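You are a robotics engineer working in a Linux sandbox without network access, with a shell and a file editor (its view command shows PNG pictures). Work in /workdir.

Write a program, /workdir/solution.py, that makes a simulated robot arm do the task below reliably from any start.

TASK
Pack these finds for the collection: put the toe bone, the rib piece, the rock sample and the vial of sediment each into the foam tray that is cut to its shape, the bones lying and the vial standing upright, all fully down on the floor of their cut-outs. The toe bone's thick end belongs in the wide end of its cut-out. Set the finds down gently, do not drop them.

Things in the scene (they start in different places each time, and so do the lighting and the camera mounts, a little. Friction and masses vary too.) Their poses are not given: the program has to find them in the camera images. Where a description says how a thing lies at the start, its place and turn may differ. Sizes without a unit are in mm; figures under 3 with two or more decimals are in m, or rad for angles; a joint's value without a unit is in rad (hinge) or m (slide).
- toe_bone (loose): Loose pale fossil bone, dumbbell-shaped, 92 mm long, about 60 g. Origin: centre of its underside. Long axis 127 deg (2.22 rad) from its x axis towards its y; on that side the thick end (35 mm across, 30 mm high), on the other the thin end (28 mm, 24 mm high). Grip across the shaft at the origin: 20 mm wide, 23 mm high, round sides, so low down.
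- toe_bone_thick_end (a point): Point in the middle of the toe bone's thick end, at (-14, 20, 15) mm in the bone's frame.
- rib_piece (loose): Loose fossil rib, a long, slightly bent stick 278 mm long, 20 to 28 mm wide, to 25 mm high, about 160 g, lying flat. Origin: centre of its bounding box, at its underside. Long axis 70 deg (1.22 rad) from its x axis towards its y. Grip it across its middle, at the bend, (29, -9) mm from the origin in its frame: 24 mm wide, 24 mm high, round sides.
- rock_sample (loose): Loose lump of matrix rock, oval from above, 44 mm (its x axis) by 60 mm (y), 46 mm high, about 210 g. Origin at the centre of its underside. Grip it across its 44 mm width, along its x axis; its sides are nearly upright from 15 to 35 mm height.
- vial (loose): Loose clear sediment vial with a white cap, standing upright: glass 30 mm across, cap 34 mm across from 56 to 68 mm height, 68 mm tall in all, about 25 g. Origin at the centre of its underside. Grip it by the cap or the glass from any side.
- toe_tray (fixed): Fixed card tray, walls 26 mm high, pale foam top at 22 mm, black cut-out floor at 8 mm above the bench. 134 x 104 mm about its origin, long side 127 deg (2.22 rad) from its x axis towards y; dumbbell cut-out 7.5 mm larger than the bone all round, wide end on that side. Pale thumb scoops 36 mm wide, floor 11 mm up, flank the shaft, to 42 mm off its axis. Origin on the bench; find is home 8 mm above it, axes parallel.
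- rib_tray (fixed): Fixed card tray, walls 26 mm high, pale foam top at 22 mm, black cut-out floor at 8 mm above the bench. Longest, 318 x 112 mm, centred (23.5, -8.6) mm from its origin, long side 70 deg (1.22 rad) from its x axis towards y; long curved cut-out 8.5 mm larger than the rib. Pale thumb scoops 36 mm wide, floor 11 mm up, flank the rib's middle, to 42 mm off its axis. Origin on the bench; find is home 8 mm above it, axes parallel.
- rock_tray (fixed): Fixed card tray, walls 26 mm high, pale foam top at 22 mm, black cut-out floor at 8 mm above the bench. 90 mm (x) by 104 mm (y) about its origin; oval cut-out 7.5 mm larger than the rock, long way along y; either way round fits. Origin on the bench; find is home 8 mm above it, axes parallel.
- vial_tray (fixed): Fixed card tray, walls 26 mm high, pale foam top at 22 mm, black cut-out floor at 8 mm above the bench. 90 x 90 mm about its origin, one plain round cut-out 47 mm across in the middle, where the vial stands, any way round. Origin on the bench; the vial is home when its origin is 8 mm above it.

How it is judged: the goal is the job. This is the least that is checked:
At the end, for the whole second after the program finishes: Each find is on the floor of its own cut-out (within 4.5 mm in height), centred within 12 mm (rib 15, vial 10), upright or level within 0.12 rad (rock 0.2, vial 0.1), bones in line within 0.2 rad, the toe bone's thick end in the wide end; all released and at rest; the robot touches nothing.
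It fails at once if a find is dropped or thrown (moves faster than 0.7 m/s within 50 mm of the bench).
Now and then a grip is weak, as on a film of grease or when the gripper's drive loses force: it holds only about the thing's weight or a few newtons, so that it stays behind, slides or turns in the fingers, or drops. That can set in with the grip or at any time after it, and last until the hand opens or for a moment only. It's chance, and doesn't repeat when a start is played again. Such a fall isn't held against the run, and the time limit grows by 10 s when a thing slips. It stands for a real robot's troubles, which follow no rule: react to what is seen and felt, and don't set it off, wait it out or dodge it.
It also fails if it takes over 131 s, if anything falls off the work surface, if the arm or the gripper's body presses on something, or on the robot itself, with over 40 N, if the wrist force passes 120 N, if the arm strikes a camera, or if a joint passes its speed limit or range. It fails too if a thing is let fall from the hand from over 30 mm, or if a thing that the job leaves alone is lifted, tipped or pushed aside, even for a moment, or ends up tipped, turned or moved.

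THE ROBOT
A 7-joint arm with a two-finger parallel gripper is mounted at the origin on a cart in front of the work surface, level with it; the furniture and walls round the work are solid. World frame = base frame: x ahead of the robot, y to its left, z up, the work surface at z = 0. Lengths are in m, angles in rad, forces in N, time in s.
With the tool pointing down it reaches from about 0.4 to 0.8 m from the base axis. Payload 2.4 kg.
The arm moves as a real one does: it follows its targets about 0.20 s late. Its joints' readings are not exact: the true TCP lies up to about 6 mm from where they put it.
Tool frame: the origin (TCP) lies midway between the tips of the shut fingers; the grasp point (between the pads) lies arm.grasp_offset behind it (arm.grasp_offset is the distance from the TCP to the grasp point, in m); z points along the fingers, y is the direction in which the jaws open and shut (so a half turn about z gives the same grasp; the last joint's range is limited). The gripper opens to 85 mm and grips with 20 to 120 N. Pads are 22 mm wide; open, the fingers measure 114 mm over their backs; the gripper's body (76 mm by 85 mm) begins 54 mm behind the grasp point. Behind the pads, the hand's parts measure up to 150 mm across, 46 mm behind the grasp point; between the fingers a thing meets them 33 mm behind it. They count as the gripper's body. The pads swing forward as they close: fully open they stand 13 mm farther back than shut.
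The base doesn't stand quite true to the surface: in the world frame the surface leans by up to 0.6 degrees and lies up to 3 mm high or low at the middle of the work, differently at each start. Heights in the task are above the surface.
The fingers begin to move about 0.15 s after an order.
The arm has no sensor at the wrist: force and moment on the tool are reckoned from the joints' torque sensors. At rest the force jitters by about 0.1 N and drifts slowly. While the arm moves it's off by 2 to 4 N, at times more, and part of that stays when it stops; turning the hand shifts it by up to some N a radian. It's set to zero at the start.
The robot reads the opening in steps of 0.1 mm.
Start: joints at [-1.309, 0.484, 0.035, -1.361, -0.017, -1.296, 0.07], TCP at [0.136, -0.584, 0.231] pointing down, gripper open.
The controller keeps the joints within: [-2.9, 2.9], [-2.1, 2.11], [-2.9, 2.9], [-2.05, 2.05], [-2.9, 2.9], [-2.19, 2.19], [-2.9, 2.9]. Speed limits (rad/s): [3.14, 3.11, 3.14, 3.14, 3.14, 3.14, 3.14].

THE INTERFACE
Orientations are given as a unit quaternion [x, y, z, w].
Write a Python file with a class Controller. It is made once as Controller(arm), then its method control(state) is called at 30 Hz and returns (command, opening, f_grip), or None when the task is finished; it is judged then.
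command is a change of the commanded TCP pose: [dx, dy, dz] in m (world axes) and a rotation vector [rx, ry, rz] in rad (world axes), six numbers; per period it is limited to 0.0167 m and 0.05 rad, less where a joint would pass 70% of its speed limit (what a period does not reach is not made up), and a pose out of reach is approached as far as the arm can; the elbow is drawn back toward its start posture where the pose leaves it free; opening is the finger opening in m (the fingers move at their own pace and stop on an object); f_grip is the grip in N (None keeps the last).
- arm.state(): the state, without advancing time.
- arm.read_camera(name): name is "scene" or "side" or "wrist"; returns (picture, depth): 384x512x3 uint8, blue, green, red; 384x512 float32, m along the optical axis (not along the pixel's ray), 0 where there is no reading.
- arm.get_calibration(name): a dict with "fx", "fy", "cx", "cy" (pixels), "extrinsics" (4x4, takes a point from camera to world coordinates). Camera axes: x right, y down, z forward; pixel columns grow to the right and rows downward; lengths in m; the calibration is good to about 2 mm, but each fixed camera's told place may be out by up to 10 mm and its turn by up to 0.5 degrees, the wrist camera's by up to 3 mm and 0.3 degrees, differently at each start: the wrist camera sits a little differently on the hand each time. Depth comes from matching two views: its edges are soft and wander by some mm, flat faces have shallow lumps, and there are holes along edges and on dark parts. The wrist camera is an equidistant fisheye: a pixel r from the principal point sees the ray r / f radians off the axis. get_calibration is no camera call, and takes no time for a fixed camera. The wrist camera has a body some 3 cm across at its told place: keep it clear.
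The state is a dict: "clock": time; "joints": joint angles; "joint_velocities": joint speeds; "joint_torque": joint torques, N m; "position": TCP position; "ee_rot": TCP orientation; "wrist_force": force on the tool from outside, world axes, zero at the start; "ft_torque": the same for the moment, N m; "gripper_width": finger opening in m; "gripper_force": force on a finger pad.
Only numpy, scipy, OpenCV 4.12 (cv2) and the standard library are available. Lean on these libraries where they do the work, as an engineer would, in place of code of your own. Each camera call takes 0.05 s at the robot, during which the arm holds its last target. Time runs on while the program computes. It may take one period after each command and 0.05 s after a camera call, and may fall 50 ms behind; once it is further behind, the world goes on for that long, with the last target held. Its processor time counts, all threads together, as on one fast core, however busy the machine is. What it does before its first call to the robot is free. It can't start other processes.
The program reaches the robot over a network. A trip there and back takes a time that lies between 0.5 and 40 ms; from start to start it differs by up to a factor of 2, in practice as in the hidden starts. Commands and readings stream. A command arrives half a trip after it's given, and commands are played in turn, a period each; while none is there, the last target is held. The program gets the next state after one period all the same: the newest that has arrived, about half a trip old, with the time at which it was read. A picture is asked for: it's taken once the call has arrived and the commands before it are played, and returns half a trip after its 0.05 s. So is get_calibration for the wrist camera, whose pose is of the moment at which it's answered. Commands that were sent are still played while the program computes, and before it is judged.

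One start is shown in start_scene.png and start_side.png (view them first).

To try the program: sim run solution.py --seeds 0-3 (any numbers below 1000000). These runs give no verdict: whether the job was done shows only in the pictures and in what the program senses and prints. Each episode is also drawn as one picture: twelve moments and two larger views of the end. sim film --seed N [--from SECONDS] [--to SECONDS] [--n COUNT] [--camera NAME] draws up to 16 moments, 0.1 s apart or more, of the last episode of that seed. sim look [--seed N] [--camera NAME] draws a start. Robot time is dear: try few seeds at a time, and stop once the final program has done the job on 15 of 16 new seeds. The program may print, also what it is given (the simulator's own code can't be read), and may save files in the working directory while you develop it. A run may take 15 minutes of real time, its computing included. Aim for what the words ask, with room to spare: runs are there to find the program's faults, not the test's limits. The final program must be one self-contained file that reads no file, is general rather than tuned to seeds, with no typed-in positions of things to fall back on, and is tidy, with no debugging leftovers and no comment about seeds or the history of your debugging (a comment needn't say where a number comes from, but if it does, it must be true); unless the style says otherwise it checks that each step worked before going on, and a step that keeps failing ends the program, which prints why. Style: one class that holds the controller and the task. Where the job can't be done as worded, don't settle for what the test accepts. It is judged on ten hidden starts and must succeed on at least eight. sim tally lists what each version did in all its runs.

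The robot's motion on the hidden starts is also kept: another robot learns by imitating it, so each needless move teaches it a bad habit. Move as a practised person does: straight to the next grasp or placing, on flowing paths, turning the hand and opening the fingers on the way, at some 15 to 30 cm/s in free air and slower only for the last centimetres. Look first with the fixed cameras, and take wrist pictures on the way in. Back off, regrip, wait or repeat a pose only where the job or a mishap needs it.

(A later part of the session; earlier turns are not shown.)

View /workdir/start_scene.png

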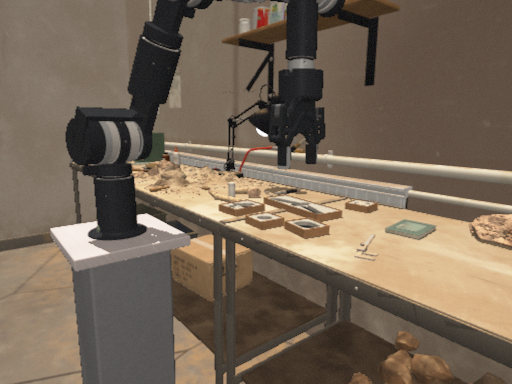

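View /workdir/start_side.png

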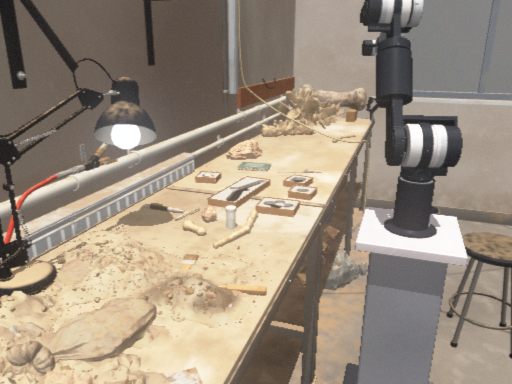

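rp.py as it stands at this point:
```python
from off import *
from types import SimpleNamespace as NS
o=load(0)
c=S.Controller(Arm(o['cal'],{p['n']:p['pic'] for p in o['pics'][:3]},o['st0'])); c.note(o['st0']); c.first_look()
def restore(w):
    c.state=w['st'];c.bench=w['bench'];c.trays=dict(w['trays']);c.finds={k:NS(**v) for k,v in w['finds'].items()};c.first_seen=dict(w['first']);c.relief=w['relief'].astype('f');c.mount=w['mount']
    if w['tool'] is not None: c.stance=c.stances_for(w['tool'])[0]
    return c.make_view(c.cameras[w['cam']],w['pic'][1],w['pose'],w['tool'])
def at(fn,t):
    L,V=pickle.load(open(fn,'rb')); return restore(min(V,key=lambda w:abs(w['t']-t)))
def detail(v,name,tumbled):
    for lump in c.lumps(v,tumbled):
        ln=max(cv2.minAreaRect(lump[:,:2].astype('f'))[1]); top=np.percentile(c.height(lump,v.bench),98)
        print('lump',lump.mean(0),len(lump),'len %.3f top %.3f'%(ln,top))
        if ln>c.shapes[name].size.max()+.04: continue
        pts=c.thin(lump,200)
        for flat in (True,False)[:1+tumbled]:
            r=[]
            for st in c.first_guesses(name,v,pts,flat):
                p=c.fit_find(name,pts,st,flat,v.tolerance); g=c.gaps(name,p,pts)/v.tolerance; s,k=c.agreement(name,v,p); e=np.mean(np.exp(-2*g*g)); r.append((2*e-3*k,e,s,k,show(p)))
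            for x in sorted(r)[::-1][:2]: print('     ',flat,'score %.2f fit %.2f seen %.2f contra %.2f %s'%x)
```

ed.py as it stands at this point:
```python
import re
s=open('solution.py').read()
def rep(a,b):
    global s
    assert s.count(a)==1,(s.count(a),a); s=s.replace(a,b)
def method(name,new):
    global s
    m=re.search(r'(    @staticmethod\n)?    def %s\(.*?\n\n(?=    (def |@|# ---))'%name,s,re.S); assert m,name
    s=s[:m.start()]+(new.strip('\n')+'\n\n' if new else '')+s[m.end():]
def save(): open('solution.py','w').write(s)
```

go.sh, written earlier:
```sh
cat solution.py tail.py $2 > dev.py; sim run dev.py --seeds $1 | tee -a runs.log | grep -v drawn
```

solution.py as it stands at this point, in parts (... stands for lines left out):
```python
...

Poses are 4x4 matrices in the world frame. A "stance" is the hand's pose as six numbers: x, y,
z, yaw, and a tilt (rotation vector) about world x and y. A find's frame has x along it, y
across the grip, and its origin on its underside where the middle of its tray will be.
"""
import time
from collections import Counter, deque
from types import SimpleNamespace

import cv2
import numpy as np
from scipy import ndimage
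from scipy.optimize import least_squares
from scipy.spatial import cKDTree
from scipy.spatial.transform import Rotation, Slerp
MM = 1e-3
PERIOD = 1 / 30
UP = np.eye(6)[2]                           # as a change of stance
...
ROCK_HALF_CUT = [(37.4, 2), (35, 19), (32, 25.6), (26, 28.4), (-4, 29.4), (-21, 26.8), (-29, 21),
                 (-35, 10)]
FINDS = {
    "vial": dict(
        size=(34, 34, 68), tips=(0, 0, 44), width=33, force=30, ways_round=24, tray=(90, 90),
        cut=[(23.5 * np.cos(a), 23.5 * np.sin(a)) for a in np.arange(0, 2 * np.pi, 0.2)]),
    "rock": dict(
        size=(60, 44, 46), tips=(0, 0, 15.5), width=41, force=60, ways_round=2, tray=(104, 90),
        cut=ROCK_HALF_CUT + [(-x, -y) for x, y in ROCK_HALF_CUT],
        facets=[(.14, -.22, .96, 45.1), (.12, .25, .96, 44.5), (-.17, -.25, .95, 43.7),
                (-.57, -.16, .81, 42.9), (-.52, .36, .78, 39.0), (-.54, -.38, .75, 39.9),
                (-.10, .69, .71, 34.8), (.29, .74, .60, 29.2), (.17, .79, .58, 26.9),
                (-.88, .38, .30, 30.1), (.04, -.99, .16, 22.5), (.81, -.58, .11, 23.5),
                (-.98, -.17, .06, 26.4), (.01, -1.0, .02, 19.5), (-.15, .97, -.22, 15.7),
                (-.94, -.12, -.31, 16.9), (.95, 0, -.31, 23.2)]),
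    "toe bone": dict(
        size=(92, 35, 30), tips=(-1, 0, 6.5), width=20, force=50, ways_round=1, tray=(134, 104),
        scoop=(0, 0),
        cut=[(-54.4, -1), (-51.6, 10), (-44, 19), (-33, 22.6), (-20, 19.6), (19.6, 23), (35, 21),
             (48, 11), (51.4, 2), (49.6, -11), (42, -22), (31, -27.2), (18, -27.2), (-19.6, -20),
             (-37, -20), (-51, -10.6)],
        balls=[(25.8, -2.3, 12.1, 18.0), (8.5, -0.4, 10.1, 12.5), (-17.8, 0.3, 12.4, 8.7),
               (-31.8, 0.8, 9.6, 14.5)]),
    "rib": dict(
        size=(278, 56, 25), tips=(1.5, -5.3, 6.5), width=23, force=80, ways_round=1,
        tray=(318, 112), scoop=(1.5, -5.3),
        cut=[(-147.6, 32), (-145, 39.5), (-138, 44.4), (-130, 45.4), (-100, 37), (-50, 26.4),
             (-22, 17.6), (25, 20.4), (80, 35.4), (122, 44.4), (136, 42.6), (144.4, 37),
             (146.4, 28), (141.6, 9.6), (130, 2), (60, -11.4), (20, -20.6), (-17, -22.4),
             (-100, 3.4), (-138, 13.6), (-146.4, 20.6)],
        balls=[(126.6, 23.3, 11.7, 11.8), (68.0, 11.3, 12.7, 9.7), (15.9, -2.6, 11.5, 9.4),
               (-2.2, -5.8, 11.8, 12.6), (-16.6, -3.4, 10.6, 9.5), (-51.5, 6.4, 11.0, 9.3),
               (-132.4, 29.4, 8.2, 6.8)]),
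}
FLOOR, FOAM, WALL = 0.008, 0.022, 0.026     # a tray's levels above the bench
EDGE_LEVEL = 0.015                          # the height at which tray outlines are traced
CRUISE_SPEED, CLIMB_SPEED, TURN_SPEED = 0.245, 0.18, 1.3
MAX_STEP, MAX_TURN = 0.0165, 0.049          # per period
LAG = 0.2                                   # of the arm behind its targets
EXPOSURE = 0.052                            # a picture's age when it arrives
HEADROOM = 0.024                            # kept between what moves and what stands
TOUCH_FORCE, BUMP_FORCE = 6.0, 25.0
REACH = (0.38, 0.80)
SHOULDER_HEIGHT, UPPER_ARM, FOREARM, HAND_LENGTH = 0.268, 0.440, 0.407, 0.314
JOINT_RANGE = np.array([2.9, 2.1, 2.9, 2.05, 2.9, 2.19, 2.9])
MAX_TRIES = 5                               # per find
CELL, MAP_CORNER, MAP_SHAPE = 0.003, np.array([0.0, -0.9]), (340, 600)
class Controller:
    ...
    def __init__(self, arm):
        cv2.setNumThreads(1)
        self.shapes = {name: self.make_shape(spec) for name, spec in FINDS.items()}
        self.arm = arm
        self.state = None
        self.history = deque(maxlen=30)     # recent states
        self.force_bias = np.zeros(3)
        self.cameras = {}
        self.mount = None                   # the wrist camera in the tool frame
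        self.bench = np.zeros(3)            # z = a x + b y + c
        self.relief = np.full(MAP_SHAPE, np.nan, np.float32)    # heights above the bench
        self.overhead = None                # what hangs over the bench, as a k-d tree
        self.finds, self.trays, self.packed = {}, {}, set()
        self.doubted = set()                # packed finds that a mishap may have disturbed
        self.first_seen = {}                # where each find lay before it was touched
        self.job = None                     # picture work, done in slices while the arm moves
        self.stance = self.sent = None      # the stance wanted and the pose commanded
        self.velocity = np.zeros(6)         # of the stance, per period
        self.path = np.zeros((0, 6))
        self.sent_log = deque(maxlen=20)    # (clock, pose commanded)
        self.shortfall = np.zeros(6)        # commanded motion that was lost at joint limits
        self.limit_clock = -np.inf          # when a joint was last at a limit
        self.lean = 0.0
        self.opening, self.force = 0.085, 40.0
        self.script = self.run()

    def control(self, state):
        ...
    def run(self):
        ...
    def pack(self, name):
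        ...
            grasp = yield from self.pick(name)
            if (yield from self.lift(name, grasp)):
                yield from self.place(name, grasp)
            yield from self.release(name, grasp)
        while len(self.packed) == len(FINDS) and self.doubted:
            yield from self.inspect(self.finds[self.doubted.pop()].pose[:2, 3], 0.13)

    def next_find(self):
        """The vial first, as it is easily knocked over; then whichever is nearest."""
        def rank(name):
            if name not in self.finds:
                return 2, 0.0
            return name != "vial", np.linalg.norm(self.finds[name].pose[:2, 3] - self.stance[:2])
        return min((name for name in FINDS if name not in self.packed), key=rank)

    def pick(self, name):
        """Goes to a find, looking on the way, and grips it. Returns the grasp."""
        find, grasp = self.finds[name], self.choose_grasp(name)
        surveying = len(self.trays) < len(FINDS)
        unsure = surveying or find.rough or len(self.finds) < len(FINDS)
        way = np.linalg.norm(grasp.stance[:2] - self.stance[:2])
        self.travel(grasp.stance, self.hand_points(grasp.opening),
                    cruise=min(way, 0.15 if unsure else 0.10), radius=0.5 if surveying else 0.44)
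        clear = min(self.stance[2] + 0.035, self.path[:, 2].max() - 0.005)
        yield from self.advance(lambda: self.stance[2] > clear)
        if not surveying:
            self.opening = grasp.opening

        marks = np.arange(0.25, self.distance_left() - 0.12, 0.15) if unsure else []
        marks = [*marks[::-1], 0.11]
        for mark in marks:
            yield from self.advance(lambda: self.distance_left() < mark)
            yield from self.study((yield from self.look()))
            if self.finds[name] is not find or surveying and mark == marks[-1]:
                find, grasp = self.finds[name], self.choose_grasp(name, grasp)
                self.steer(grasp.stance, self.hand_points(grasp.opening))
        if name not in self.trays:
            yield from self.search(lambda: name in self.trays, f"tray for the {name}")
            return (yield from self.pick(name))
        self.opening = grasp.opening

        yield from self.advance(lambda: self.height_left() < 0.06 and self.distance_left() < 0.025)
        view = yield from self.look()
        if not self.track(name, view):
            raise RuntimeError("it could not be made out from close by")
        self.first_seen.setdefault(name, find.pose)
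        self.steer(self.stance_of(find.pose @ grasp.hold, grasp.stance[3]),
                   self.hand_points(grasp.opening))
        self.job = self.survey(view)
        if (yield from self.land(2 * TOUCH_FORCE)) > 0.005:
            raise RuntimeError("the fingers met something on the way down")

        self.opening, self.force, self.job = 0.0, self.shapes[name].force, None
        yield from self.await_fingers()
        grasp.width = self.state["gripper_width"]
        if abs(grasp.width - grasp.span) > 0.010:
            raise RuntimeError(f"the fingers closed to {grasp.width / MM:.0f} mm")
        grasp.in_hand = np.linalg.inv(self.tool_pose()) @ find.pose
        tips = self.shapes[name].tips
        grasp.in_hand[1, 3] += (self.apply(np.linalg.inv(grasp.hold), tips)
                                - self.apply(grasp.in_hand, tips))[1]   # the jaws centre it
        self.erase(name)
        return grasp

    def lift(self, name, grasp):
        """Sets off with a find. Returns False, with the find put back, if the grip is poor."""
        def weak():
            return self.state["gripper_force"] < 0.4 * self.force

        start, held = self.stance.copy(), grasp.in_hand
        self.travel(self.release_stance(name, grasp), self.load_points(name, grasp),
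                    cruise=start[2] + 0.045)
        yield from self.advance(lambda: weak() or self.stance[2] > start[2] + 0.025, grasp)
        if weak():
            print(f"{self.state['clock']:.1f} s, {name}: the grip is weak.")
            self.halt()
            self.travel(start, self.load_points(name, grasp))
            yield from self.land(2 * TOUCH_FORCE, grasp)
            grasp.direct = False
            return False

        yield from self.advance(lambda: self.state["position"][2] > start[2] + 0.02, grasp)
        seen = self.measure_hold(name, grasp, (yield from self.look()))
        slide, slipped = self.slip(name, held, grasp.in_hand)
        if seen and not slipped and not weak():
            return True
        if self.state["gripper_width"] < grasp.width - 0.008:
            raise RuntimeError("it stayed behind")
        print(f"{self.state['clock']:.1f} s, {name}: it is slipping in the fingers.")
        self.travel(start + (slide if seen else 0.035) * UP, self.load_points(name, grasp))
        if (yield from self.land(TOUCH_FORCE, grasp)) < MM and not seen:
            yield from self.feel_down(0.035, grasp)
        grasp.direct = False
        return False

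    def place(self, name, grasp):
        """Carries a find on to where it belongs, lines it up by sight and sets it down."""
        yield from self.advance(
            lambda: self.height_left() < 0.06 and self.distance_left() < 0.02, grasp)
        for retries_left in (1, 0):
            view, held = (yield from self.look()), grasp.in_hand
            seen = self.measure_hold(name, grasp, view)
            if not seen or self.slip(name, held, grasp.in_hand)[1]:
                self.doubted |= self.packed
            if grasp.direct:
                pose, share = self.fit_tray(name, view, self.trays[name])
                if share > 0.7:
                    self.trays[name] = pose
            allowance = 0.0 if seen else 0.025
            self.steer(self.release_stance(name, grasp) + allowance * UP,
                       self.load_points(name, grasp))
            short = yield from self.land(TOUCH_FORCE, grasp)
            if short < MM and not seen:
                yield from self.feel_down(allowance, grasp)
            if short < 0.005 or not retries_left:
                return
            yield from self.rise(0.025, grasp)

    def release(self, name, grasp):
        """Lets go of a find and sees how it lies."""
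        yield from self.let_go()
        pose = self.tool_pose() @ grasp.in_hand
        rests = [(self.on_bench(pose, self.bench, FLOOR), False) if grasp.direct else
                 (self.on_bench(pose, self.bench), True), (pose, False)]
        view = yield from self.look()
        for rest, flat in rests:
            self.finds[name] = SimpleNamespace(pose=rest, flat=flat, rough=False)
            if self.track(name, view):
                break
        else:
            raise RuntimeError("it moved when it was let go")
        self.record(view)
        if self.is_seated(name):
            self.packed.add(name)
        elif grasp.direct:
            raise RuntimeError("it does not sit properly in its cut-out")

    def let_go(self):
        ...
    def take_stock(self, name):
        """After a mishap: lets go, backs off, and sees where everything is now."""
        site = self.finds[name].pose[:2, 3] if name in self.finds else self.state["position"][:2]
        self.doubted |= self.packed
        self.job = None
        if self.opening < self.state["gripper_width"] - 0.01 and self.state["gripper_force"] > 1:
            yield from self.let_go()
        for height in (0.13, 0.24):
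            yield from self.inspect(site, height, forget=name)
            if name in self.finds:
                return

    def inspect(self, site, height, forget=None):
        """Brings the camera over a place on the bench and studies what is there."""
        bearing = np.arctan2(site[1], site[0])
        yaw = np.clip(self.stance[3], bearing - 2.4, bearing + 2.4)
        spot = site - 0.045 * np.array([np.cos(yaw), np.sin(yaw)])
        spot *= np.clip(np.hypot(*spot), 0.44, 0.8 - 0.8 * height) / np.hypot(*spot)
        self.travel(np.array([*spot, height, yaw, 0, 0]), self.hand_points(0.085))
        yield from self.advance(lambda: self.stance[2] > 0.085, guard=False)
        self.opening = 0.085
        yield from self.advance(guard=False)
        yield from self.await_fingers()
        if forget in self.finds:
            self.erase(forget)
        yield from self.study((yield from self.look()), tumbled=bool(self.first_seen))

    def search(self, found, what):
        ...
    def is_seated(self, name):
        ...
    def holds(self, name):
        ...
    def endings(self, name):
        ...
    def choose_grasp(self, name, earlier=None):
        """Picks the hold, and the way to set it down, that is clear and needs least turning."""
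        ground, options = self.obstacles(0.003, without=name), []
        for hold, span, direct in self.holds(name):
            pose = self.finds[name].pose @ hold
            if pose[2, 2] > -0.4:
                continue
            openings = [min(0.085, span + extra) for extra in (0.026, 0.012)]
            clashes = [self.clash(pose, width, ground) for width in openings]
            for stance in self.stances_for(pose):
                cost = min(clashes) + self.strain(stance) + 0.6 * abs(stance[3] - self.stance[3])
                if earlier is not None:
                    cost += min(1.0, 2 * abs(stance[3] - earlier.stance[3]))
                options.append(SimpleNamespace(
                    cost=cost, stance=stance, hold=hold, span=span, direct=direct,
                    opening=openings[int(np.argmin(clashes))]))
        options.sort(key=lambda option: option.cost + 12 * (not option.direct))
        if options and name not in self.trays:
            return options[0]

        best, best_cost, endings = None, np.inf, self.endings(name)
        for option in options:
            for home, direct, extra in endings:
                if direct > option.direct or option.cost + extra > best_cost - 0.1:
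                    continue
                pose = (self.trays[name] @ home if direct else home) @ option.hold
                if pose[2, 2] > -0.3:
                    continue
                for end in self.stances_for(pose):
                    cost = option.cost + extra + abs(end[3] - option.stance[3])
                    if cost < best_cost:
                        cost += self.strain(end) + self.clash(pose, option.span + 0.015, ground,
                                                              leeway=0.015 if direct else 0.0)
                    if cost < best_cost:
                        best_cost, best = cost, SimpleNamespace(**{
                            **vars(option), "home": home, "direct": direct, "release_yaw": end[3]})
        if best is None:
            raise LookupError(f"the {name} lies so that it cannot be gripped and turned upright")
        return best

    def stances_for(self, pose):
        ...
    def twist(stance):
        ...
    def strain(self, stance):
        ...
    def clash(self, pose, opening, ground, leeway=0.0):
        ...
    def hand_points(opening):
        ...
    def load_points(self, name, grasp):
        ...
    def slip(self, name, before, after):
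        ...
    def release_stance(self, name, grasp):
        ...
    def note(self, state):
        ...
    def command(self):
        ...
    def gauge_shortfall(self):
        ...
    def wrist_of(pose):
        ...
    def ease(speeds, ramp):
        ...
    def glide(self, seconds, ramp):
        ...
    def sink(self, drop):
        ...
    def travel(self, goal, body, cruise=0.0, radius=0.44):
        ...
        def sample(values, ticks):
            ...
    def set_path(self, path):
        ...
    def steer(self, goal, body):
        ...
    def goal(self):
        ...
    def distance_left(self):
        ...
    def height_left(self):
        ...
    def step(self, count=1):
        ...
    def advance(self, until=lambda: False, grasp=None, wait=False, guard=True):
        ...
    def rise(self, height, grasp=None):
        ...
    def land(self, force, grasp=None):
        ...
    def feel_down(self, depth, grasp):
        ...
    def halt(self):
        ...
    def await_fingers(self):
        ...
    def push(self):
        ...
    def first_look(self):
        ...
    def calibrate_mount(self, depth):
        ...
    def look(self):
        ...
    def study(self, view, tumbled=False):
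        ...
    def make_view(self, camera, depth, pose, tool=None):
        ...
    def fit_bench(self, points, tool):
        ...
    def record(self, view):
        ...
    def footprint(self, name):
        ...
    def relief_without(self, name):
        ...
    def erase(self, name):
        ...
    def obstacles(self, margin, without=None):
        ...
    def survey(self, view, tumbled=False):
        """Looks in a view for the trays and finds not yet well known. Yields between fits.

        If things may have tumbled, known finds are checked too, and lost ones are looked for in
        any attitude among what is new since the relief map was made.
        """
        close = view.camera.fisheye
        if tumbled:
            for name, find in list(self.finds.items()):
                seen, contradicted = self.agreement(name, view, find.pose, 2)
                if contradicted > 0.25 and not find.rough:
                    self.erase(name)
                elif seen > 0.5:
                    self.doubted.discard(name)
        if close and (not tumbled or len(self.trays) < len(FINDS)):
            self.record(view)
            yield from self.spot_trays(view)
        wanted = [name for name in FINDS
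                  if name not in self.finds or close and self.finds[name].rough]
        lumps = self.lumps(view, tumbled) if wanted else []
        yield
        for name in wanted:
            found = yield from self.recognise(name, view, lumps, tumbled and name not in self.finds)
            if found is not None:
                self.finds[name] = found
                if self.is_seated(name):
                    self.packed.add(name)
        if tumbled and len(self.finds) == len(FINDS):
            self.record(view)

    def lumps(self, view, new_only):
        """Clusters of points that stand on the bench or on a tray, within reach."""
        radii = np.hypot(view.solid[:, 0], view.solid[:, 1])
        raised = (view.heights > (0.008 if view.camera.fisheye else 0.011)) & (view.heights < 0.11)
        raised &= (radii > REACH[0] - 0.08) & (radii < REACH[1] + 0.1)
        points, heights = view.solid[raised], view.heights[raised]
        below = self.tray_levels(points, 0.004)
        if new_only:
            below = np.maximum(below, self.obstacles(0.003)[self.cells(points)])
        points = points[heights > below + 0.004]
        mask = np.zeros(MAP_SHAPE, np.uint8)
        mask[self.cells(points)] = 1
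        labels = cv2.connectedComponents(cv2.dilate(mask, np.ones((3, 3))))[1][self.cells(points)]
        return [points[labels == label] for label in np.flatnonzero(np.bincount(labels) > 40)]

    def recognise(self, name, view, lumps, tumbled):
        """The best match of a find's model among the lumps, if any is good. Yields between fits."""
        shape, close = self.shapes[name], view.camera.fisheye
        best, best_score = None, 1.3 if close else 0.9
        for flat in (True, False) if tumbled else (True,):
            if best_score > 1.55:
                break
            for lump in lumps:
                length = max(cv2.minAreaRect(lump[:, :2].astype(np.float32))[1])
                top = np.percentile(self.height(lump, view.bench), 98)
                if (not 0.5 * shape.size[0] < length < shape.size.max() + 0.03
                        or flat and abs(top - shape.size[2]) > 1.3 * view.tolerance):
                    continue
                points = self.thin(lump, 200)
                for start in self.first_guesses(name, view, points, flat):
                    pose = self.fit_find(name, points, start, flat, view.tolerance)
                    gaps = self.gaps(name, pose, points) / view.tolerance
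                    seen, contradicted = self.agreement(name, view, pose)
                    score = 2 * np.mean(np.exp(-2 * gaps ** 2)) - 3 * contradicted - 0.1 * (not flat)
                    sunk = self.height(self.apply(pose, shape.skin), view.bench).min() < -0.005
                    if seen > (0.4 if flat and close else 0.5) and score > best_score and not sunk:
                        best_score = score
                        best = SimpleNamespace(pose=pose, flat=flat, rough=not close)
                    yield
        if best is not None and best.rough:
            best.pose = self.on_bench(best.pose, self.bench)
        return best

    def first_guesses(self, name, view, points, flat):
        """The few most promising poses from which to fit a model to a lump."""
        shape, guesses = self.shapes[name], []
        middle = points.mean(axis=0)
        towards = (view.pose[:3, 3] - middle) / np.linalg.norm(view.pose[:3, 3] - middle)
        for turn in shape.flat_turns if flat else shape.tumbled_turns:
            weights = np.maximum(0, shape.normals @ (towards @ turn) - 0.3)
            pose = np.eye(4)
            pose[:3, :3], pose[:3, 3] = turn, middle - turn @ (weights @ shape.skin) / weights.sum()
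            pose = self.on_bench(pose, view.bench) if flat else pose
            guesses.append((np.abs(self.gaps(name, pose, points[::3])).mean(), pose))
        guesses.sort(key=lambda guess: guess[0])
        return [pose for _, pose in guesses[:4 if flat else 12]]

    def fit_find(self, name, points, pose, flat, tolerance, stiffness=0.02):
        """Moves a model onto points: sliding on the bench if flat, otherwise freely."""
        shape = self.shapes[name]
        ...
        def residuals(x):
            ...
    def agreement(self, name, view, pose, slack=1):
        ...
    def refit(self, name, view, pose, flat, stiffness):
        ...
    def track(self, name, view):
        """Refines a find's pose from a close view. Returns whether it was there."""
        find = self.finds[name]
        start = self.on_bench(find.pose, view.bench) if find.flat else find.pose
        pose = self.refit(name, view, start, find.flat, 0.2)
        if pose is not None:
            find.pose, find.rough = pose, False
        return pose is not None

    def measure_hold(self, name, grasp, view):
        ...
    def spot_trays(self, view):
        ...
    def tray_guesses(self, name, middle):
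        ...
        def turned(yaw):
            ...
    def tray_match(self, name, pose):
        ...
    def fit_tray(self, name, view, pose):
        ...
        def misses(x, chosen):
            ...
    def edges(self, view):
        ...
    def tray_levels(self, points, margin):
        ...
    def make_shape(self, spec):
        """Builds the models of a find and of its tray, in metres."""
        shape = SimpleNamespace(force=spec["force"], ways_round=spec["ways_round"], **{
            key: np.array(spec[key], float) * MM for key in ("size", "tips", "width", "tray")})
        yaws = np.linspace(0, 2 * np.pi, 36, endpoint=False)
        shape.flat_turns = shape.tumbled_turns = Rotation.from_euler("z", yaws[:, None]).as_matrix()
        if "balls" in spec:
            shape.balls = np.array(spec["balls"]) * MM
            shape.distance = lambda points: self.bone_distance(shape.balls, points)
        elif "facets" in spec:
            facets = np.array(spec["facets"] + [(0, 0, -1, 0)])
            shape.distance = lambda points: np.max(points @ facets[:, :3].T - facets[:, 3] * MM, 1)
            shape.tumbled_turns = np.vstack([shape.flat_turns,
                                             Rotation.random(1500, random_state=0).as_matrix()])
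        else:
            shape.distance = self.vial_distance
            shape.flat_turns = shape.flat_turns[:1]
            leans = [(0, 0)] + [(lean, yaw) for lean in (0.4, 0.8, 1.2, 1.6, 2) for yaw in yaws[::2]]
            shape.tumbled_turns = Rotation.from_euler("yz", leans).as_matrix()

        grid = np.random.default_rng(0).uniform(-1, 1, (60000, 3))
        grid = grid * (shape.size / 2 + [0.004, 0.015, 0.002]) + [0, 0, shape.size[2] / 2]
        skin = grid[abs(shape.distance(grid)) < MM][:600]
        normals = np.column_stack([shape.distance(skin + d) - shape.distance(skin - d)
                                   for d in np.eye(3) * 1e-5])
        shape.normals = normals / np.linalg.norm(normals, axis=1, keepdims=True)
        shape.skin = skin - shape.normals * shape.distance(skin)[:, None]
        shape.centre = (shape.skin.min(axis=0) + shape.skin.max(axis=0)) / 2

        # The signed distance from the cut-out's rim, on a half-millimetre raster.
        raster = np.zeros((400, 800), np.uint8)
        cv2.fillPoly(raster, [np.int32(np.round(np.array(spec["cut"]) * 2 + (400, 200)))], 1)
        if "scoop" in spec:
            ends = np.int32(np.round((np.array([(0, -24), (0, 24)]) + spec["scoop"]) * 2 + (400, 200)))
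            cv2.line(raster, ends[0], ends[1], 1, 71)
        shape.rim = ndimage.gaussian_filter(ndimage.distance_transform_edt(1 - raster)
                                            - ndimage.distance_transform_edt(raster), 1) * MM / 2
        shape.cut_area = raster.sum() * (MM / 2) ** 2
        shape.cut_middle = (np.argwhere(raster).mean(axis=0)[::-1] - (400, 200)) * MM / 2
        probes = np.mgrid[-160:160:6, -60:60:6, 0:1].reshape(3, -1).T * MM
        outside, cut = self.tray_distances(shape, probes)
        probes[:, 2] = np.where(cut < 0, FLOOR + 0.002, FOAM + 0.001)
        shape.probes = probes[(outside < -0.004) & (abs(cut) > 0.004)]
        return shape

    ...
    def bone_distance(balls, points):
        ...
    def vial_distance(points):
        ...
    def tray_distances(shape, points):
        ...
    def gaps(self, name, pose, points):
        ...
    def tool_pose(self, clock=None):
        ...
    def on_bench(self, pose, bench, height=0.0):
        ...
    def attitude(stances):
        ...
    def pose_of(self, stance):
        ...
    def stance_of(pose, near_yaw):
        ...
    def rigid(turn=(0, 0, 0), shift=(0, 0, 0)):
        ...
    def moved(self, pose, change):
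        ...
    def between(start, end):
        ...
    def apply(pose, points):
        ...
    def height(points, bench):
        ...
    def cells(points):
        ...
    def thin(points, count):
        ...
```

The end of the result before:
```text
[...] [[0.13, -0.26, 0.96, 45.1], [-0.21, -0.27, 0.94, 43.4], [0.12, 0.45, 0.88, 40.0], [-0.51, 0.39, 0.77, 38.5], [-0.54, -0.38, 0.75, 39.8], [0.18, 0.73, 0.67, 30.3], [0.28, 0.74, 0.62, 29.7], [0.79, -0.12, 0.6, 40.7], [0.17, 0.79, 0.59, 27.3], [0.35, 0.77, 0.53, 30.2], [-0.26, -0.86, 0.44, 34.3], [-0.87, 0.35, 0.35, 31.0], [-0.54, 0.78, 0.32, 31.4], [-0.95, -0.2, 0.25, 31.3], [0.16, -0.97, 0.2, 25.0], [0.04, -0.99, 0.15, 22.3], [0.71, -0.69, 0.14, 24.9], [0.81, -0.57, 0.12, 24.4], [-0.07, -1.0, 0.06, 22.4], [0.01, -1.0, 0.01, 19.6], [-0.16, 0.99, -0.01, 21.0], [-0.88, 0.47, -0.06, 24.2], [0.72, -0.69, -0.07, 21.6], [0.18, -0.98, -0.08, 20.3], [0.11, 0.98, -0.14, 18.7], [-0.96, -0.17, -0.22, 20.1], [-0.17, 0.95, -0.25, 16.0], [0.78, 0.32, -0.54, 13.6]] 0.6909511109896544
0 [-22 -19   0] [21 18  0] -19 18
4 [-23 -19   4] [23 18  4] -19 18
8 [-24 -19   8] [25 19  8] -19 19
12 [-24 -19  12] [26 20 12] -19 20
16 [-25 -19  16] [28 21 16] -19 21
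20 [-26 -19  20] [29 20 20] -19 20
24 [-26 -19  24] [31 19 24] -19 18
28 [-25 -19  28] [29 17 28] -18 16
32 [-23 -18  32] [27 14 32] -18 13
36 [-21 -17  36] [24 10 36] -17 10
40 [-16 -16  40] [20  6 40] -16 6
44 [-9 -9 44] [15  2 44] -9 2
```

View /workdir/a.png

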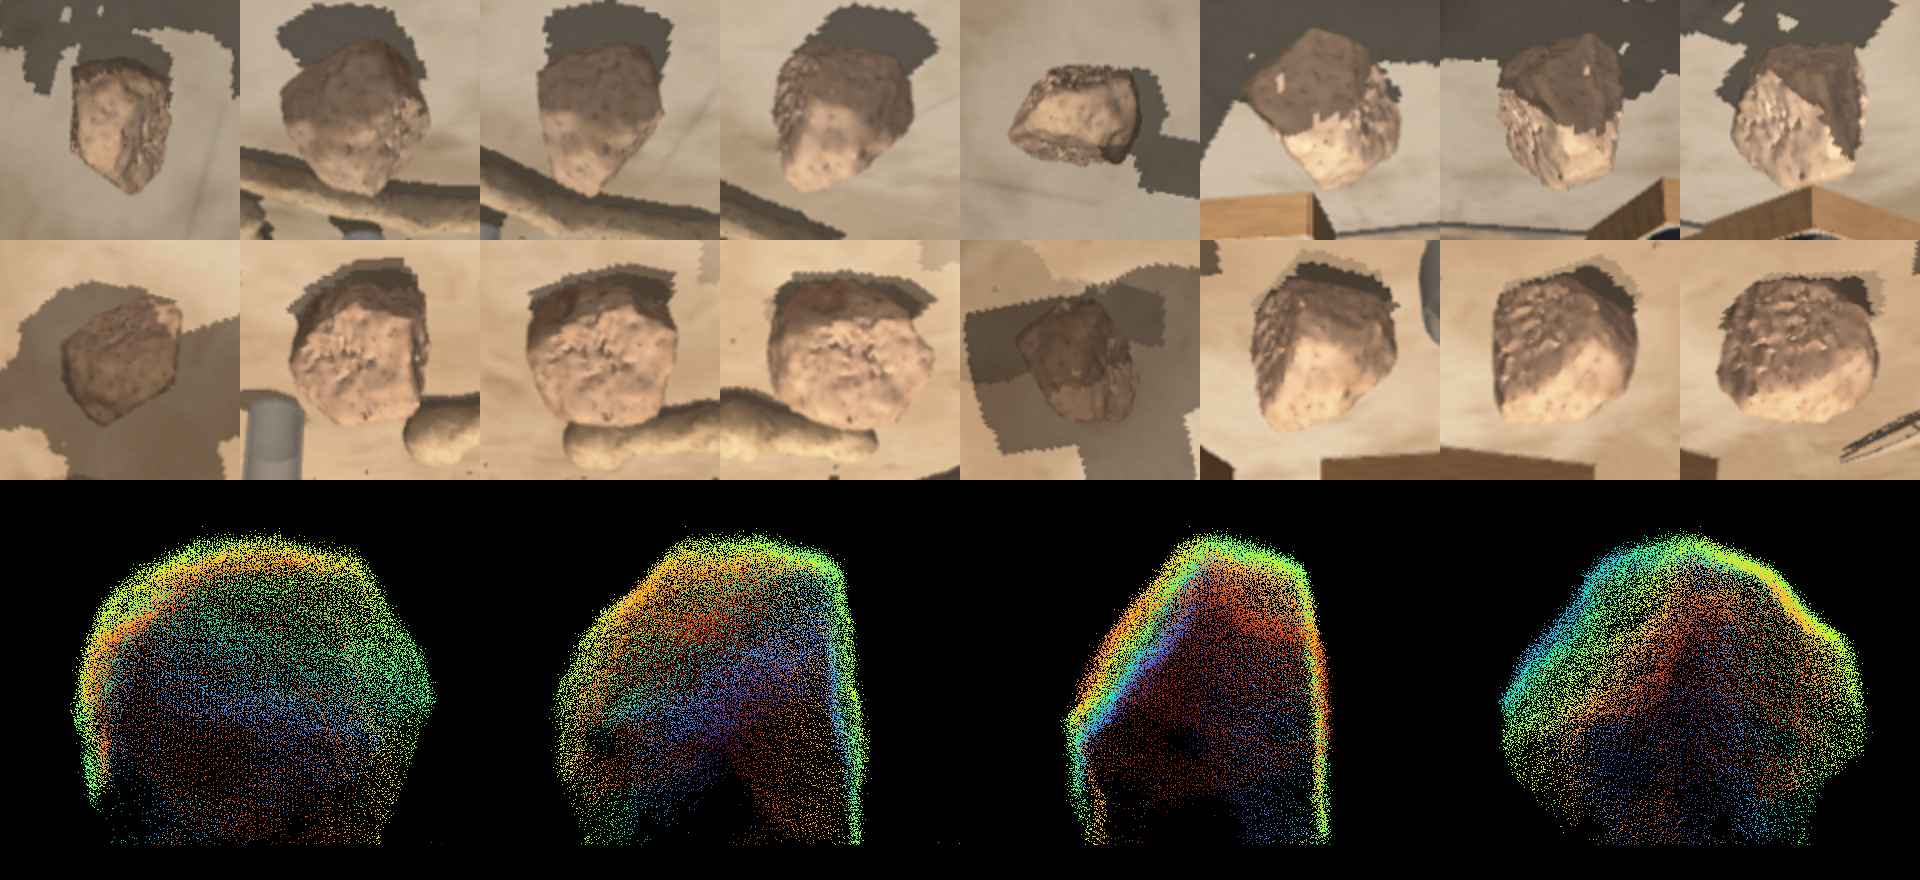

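```bash
cd /workdir; cat > m8.py <<'E'
from rp import *
from scipy import ndimage
M=np.load('d/facets.npy'); A=np.load('d/rock2.npy')[:,:3]
g=np.mgrid[-35:35,-25:25,0:48].reshape(3,-1).T+.5; g=g[(g@M[:,:3].T-M[:,3]).max(1)<0]; free=np.zeros(len(g))
for f in ('d/r_976114467.pkl','d/r_980563586.pkl'):
    L,V=pickle.load(open(f,'rb')); p0=V[-1]['finds']['rock']['pose']
    for w in V[2:]:
        v=restore(w); p=c.refit('rock',v,c.on_bench(p0,v.bench),True,.2); q=c.apply(np.linalg.inv(v.pose)@p,g*1e-3); r=np.hypot(q[:,0],q[:,1]); k=np.arctan2(r,q[:,2])/r*v.camera.fx
        free+=ndimage.map_coordinates(v.ranges,[v.camera.cy+k*q[:,1],v.camera.cx+k*q[:,0]],order=0)-np.linalg.norm(q,axis=1)>.002
D=R.random(4000,random_state=0).apply([0,0,1]); off=np.percentile(A@D.T,99.7,axis=0)-.4; F=g[free>=1]
for i in range(4):
    n=((F@D.T)>off).sum(0); j=n.argmax(); print(n[j],D[j],off[j]); M=np.vstack([M,[*D[j].round(2),off[j].round(1)]]); F=F[F@D[j]<=off[j]]
# drop facets that hardly matter
while len(M)>24:
    d=A@M[:,:3].T-M[:,3]; G=np.mgrid[-35:35:1.5,-25:25:1.5,0:48:1.5].reshape(3,-1).T; o_=(G@M[:,:3].T-M[:,3])>0; M=np.delete(M,o_[o_.sum(1)==1].sum(0).argmin(),0)
M=M[np.argsort(-M[:,2])]; print(M.tolist(),(A@M[:,:3].T-M[:,3]).max(1).std()); np.save('d/facets2',M)
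E
python3 m8.py; cat > m9.py <<'E'
from rp import *
S.FINDS['rock']['facets']=[tuple(r) for r in np.load('d/facets2.npy')]; sh=c.shapes['rock']=c.make_shape(S.FINDS['rock'])
for t in (22.9,24.6,31.7):
    v=at('d/i8.pkl',t); lump=min(c.lumps(v,False),key=lambda l:np.linalg.norm(l.mean(0)-[.57,-.03,.05])); pts=c.thin(lump,200); r=[]
    for q in R.random(200,random_state=1):
        st=c.rigid(q.as_rotvec(),pts.mean(0)-[0,0,.014])@c.rigid(shift=-sh.centre); p=c.fit_find('rock',pts,st,False,.003);p=c.fit_find('rock',pts,p,False,.003)
        g=c.gaps('rock',p,pts)/.003; s,k=c.agreement('rock',v,p); e=np.mean(np.exp(-2*g*g)); r.append((2*e-3*k,e,s,k,show(p)))
    for x in sorted(r)[::-1][:9]: print(t,'score %.2f fit %.2f seen %.2f contra %.2f %s'%x)
E
OPENBLAS_NUM_THREADS=1 python3 m9.py
```

```text
898 [-0.507 -0.246 -0.826] 4.03016474887944
63 [ 0.577  0.295 -0.762] 6.57698251163943
51 [-0.75   0.503 -0.429] 17.809041195801907
15 [ 0.45  -0.764  0.462] 34.77358874571771
[[0.13, -0.26, 0.96, 45.1], [-0.21, -0.27, 0.94, 43.4], [-0.51, 0.39, 0.77, 38.5], [-0.54, -0.38, 0.75, 39.8], [0.18, 0.73, 0.67, 30.3], [0.28, 0.74, 0.62, 29.7], [0.79, -0.12, 0.6, 40.7], [0.17, 0.79, 0.59, 27.3], [-0.87, 0.35, 0.35, 31.0], [-0.95, -0.2, 0.25, 31.3], [0.04, -0.99, 0.15, 22.3], [0.71, -0.69, 0.14, 24.9], [0.81, -0.57, 0.12, 24.4], [0.01, -1.0, 0.01, 19.6], [-0.16, 0.99, -0.01, 21.0], [-0.88, 0.47, -0.06, 24.2], [0.72, -0.69, -0.07, 21.6], [0.11, 0.98, -0.14, 18.7], [-0.96, -0.17, -0.22, 20.1], [-0.17, 0.95, -0.25, 16.0], [-0.75, 0.5, -0.43, 17.8], [0.78, 0.32, -0.54, 13.6], [0.58, 0.3, -0.76, 6.6], [-0.51, -0.25, -0.83, 4.0]] 0.7127466841526662
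22.9 score 1.83 fit 0.91 seen 1.00 contra 0.00 (562 -30 23.0 y-2.43 t0.93)
22.9 score 1.83 fit 0.91 seen 1.00 contra 0.00 (562 -30 23.0 y-2.43 t0.93)
22.9 score 1.83 fit 0.91 seen 1.00 contra 0.00 (562 -30 23.0 y-2.43 t0.93)
22.9 score 1.83 fit 0.91 seen 1.00 contra 0.00 (562 -30 23.0 y-2.43 t0.93)
22.9 score 1.83 fit 0.91 seen 1.00 contra 0.00 (562 -30 23.0 y-2.43 t0.93)
22.9 score 1.83 fit 0.91 seen 1.00 contra 0.00 (562 -30 23.0 y-2.43 t0.93)
22.9 score 1.83 fit 0.91 seen 1.00 contra 0.00 (562 -30 23.0 y-2.43 t0.93)
22.9 score 1.83 fit 0.91 seen 1.00 contra 0.00 (562 -30 23.0 y-2.43 t0.93)
22.9 score 1.83 fit 0.91 seen 1.00 contra 0.00 (562 -30 23.0 y-2.43 t0.93)
24.6 score 1.79 fit 0.93 seen 0.98 contra 0.02 (561 -29 22.6 y-2.40 t0.95)
24.6 score 1.79 fit 0.93 seen 0.98 contra 0.02 (561 -29 22.6 y-2.40 t0.95)
24.6 score 1.79 fit 0.93 seen 0.98 contra 0.02 (561 -29 22.6 y-2.40 t0.95)
24.6 score 1.79 fit 0.93 seen 0.98 contra 0.02 (561 -29 22.6 y-2.40 t0.95)
24.6 score 1.79 fit 0.93 seen 0.98 contra 0.02 (561 -29 22.6 y-2.40 t0.95)
24.6 score 1.79 fit 0.93 seen 0.98 contra 0.02 (561 -29 22.6 y-2.40 t0.95)
24.6 score 1.79 fit 0.93 seen 0.98 contra 0.02 (561 -29 22.6 y-2.40 t0.95)
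24.6 score 1.79 fit 0.93 seen 0.98 contra 0.02 (561 -29 22.6 y-2.40 t0.95)
24.6 score 1.79 fit 0.93 seen 0.98 contra 0.02 (561 -29 22.6 y-2.40 t0.95)
31.7 score 1.62 fit 0.87 seen 0.96 contra 0.04 (562 -31 22.2 y-2.44 t0.91)
31.7 score 1.62 fit 0.87 seen 0.96 contra 0.04 (562 -31 22.2 y-2.44 t0.91)
31.7 score 1.62 fit 0.87 seen 0.96 contra 0.04 (562 -31 22.2 y-2.43 t0.91)
31.7 score 1.62 fit 0.87 seen 0.96 contra 0.04 (562 -31 22.2 y-2.43 t0.91)
31.7 score 1.62 fit 0.87 seen 0.96 contra 0.04 (562 -31 22.2 y-2.43 t0.91)
31.7 score 1.62 fit 0.87 seen 0.96 contra 0.04 (562 -31 22.2 y-2.44 t0.91)
31.7 score 1.62 fit 0.87 seen 0.96 contra 0.04 (562 -31 22.2 y-2.43 t0.91)
31.7 score 1.62 fit 0.87 seen 0.96 contra 0.04 (562 -31 22.2 y-2.44 t0.91)
31.7 score 1.62 fit 0.87 seen 0.96 contra 0.04 (562 -31 22.2 y-2.44 t0.91)
```

```bash
cd /workdir; cat > e4.py <<'E'
from ed import *
import ed, numpy as np
M=np.load('d/facets2.npy'); f=lambda v:('%.2f'%v).replace('0.','.',1) if abs(v)<1 else '%.1f'%v
it=['(%s, %s, %s, %.1f)'%(f(a),f(b),f(c),d) for a,b,c,d in M]
txt='facets=['+(',\n'+' '*16).join(', '.join(it[i:i+3]) for i in range(0,len(it),3))+']),\n'
rep(ed.s[ed.s.index('facets=[('):ed.s.index('    "toe bone": dict(')],txt)
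rep('''np.vstack([shape.flat_turns,
                                             Rotation.random(1500, random_state=0).as_matrix()])''','''np.vstack([shape.flat_turns[::4],
                                             Rotation.create_group("I").as_matrix()])''')
rep("shape.flat_turns = shape.tumbled_turns = Rotation.from_euler(\"z\", yaws[:, None]).as_matrix()","shape.flat_turns = Rotation.from_euler(\"z\", yaws[:, None]).as_matrix()\n        shape.tumbled_turns = shape.flat_turns")
rep("guesses[:4 if flat else 12]]",'guesses[:4 if flat else 60 if name == "rock" else 12]]')
rep("The few most promising poses","The most promising poses")
method('recognise','''
    def recognise(self, name, view, lumps, tumbled):
        """The best match of a find's model among the lumps, if any is good. Yields between fits."""
        shape, close = self.shapes[name], view.camera.fisheye
        best, best_score = None, 1.3 if close else 0.9
        for flat, lump in product((True, False) if tumbled else (True,), lumps):
            length = max(cv2.minAreaRect(lump[:, :2].astype(np.float32))[1])
            top = np.percentile(self.height(lump, view.bench), 98)
            if (not 0.5 * shape.size[0] < length < shape.size.max() + 0.03
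                    or flat and abs(top - shape.size[2]) > 1.3 * view.tolerance):
                continue
            points = self.thin(lump, 200)
            for pose in self.first_guesses(name, view, points, flat):
                if not flat and best_score > 1.55:
                    break
                for _ in range(1 if flat else 2):
                    pose = self.fit_find(name, points, pose, flat, view.tolerance)
                    yield
                gaps = self.gaps(name, pose, points) / view.tolerance
                seen, contradicted = self.agreement(name, view, pose)
                score = 2 * np.mean(np.exp(-2 * gaps**2)) - 3 * contradicted - 0.15 * (not flat)
                sunk = self.height(self.apply(pose, shape.skin), view.bench).min() < -0.005
                if seen > (0.4 if flat and close else 0.5) and score > best_score and not sunk:
                    best_score = score
                    best = SimpleNamespace(pose=pose, flat=flat, rough=None)
        if best is not None and not close:
            best.pose, best.rough = self.on_bench(best.pose, self.bench), view.camera
        return best

    def update_find(self, name, find):
        """Takes in a new sighting. A fixed camera's error on one find holds for the others too."""
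        old, self.finds[name] = self.finds.get(name), find
        if old is not None:
            error = find.pose[:3, 3] - old.pose[:3, 3]
            for other in self.finds.values():
                if other.rough and other.rough is old.rough and np.linalg.norm(error) < 0.03:
                    other.pose[:3, 3] += error
        if self.is_seated(name):
            self.packed.add(name)
''')
rep('''            found = yield from self.recognise(name, view, lumps, tumbled and name not in self.finds)
            if found is not None:
                self.finds[name] = found
                if self.is_seated(name):
                    self.packed.add(name)
''','''            lost = tumbled and name not in self.finds
            find = yield from self.recognise(name, view, lumps, lost)
            if find is not None:
                self.update_find(name, find)
''')
rep("flat=flat, rough=False)","flat=flat, rough=None)");rep("find.pose, find.rough = pose, False","find.pose, find.rough = pose, None")
rep("        self.finds, self.trays, self.packed = {}, {}, set()\n","""        # Per find: its pose, whether it lies flat on the bench, and as "rough" the fixed camera
        # that saw it, until the wrist camera has.
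        self.finds = {}
        self.trays = {}                     # the pose that each find has when it is home
        self.packed = set()
""")
rep('''        return [points[labels == label] for label in np.flatnonzero(np.bincount(labels) > 40)]
''','''        lumps = [points[labels == label] for label in np.flatnonzero(np.bincount(labels) > 40)]
        lumps = [lump for lump in lumps if np.hypot(*lump[:, :2].mean(axis=0)) < REACH[1]]
        return sorted(lumps, key=len, reverse=True)
''')
method('next_find','''
    def next_find(self):
        """One that was begun, else the vial, as it is easily knocked over, else the nearest."""
        def rank(name):
            way = (np.linalg.norm(self.finds[name].pose[:2, 3] - self.stance[:2])
                   if name in self.finds else np.inf)
            return name not in self.first_seen, way == np.inf, name != "vial", way

        return min((name for name in FINDS if name not in self.packed), key=rank)
''')
rep('''        marks = [*marks[::-1], 0.11]
        for mark in marks:
''','''        for mark in (*marks[::-1], 0.11, 0.05):
            if mark < 0.1 and not find.rough:
                break
''')
rep("or surveying and mark == marks[-1]:","or grasp.home is None and name in self.trays:")
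rep("hold=hold, span=span, direct=direct,\n","hold=hold, span=span, direct=direct, home=None,\n")
rep('''        if self.state["gripper_width"] < grasp.width - 0.008:
''','''        if not seen and weak() and self.state["gripper_width"] < grasp.width - 0.004:
''')
rep('''        site = self.finds[name].pose[:2, 3] if name in self.finds else self.state["position"][:2]
        self.doubted |= self.packed
''','''        # A fall is noticed about a quarter of a second late.
        site = (self.finds[name].pose if name in self.finds
                else self.tool_pose(self.state["clock"] - 0.25))[:2, 3]
        self.doubt(site)
''')
rep('''                self.doubted |= self.packed
''','''                self.doubt(self.stance[:2])
''')
rep('''    def inspect(self''','''    def doubt(self, site):
        """Marks the packed finds near a mishap as needing another look."""
        self.doubted |= {name for name in self.packed
                         if np.linalg.norm(self.finds[name].pose[:2, 3] - site) < 0.25}

    def inspect(self''')
rep("from types","from itertools import product\nfrom types")
save()
E
python3 e4.py; OPENBLAS_NUM_THREADS=1 python3 -c "
from rp import *
for k,t in ((7,10.5),(7,24.4),(7,37.8),(8,9),(8,22.9),(8,24.6),(8,31.7),(9,12.3),(9,18.5)):
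  v=at('d/i%d.pkl'%k,t); b=set(c.finds); t0=time.process_time(); deque(c.survey(v,True)); print(k,t,{n:show(f.pose) for n,f in c.finds.items() if n not in b},round(time.process_time()-t0,2))
"
cat > fl.py <<'E'


Logged=Controller
class Controller(Logged):
    def run(s):
        s.first_look(); s.p({n:np.int32(f.pose[:2,3]*1e3).tolist() for n,f in s.finds.items()}); yield
E
sh go.sh 20-39 fl.py | grep -E "\{|pkl" | cut -c1-130 | paste - - | cut -c1-150
```

```text
7 10.5 {'vial': '(467 -194 18.5 y-1.75 t1.19)'} 0.05
7 24.4 {'toe bone': '(533 -136 1.8 y0.45 t0.06)'} 0.06
7 37.8 {'rib': '(543 38 -0.9 y0.34 t0.01)'} 0.09
8 9 {'vial': '(522 78 13.3 y-2.46 t1.53)'} 0.13
8 22.9 {'rock': '(562 -30 23.0 y-2.43 t0.93)'} 0.11
8 24.6 {'rock': '(561 -29 22.6 y-2.40 t0.95)'} 0.11
8 31.7 {'toe bone': '(440 69 15.8 y0.23 t0.20)'} 1.2
9 12.3 {} 0.13
9 18.5 {'vial': '(597 269 11.5 y-3.14 t1.60)', 'toe bone': '(490 -95 2.1 y-1.69 t0.07)'} 0.26
  peaks (forces smoothed over 0.04 s; joint_speed as a share of its limit): {'wrist_N': 0.04, 'joint_speed': 0.0}	      [0.4] {'vial': [649, 154], 'ro
      [0.4] d/r_425461904.pkl maxpush 0.1 lean 0.000 j4 -1.362 j7 0.07	  peaks (forces smoothed over 0.04 s; joint_speed as a share of its limit): {'w
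      [0.4] {'vial': [501, 227], 'rock': [624, 321], 'toe bone': [450, 111], 'rib': [364, 257]}	      [0.4] d/r_425316993.pkl maxpush 0.1 lean 0.000 j
  peaks (forces smoothed over 0.04 s; joint_speed as a share of its limit): {'wrist_N': 0.02, 'joint_speed': 0.0}	      [0.4] {'vial': [560, 195], 'ro
      [0.4] d/r_426914663.pkl maxpush 0.1 lean 0.000 j4 -1.362 j7 0.07	  peaks (forces smoothed over 0.04 s; joint_speed as a share of its limit): {'w
      [0.4] {'vial': [573, 48], 'rock': [523, 174], 'toe bone': [648, 254], 'rib': [410, 213]}	      [0.4] d/r_426095011.pkl maxpush 0.1 lean 0.000 j4
  peaks (forces smoothed over 0.04 s; joint_speed as a share of its limit): {'wrist_N': 0.02, 'joint_speed': 0.0}	      [0.3] {'vial': [595, 357], 'ro
      [0.4] d/r_441815580.pkl maxpush 0.1 lean 0.000 j4 -1.362 j7 0.07	  peaks (forces smoothed over 0.04 s; joint_speed as a share of its limit): {'w
      [0.4] {'vial': [568, 77], 'rock': [567, 353], 'toe bone': [548, 223]}	      [0.4] d/r_442381937.pkl maxpush 0.1 lean 0.000 j4 -1.362 j7 0.07
  peaks (forces smoothed over 0.04 s; joint_speed as a share of its limit): {'wrist_N': 0.02, 'joint_speed': 0.0}	      [0.3] {'vial': [513, 238], 'ro
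      [0.3] d/r_441258695.pkl maxpush 0.1 lean 0.000 j4 -1.361 j7 0.07	  peaks (forces smoothed over 0.04 s; joint_speed as a share of its limit): {'w
      [0.4] {'vial': [608, 266], 'rock': [584, 371], 'rib': [451, 323]}	      [0.5] d/r_442381980.pkl maxpush 0.1 lean 0.000 j4 -1.362 j7 0.07
  peaks (forces smoothed over 0.04 s; joint_speed as a share of its limit): {'wrist_N': 0.04, 'joint_speed': 0.0}	      [0.4] {'vial': [567, 89], 'roc
      [0.4] d/r_457338017.pkl maxpush 0.2 lean 0.000 j4 -1.361 j7 0.07	  peaks (forces smoothed over 0.04 s; joint_speed as a share of its limit): {'w
      [0.4] {'vial': [575, 186], 'rock': [515, 233], 'toe bone': [508, 404], 'rib': [370, 222]}	      [0.4] d/r_456105280.pkl maxpush 0.1 lean 0.000 j
  peaks (forces smoothed over 0.04 s; joint_speed as a share of its limit): {'wrist_N': 0.03, 'joint_speed': 0.0}	      [0.3] {'vial': [548, 246], 'ro
      [0.4] d/r_455833057.pkl maxpush 0.1 lean 0.000 j4 -1.361 j7 0.07	  peaks (forces smoothed over 0.04 s; joint_speed as a share of its limit): {'w
      [0.3] {'vial': [498, 116], 'rock': [508, 353], 'toe bone': [505, -373], 'rib': [328, 294]}	      [0.4] d/r_457302434.pkl maxpush 0.1 lean 0.000 
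  peaks (forces smoothed over 0.04 s; joint_speed as a share of its limit): {'wrist_N': 0.02, 'joint_speed': 0.0}	      [0.3] {'rock': [563, 330], 'ri
      [0.4] d/r_471389883.pkl maxpush 0.1 lean 0.000 j4 -1.361 j7 0.07	  peaks (forces smoothed over 0.04 s; joint_speed as a share of its limit): {'w
      [0.3] {'vial': [516, 123], 'rock': [543, 289], 'toe bone': [471, 168], 'rib': [373, 330]}	      [0.3] d/r_471748666.pkl maxpush 0.1 lean 0.000 j
  peaks (forces smoothed over 0.04 s; joint_speed as a share of its limit): {'wrist_N': 0.02, 'joint_speed': 0.0}	      [0.3] {'vial': [567, 200], 'ro
      [0.4] d/r_474061817.pkl maxpush 0.1 lean 0.000 j4 -1.362 j7 0.07	  peaks (forces smoothed over 0.04 s; joint_speed as a share of its limit): {'w
      [0.3] {'vial': [465, 166], 'rock': [573, 77], 'toe bone': [519, -244], 'rib': [422, 324]}	      [0.4] d/r_471434871.pkl maxpush 0.1 lean 0.000 j
  peaks (forces smoothed over 0.04 s; joint_speed as a share of its limit): {'wrist_N': 0.02, 'joint_speed': 0.0}	      [0.4] {'vial': [568, 296], 'ro
      [0.4] d/r_486288619.pkl maxpush 0.1 lean 0.000 j4 -1.361 j7 0.07	  peaks (forces smoothed over 0.04 s; joint_speed as a share of its limit): {'w
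      [0.5] {'vial': [587, 207], 'rock': [613, 79], 'rib': [506, 206]}	      [0.5] d/r_487146985.pkl maxpush 0.1 lean 0.000 j4 -1.362 j7 0.07
  peaks (forces smoothed over 0.04 s; joint_speed as a share of its limit): {'wrist_N': 0.04, 'joint_speed': 0.0}	      [0.4] {'vial': [595, 178], 'ro
      [0.4] d/r_486948857.pkl maxpush 0.1 lean 0.000 j4 -1.361 j7 0.07	  peaks (forces smoothed over 0.04 s; joint_speed as a share of its limit): {'w
      [0.3] {'rock': [573, 170], 'toe bone': [571, 290], 'rib': [378, 309]}	      [0.3] d/r_487667561.pkl maxpush 0.1 lean 0.000 j4 -1.361 j7 0.07
```

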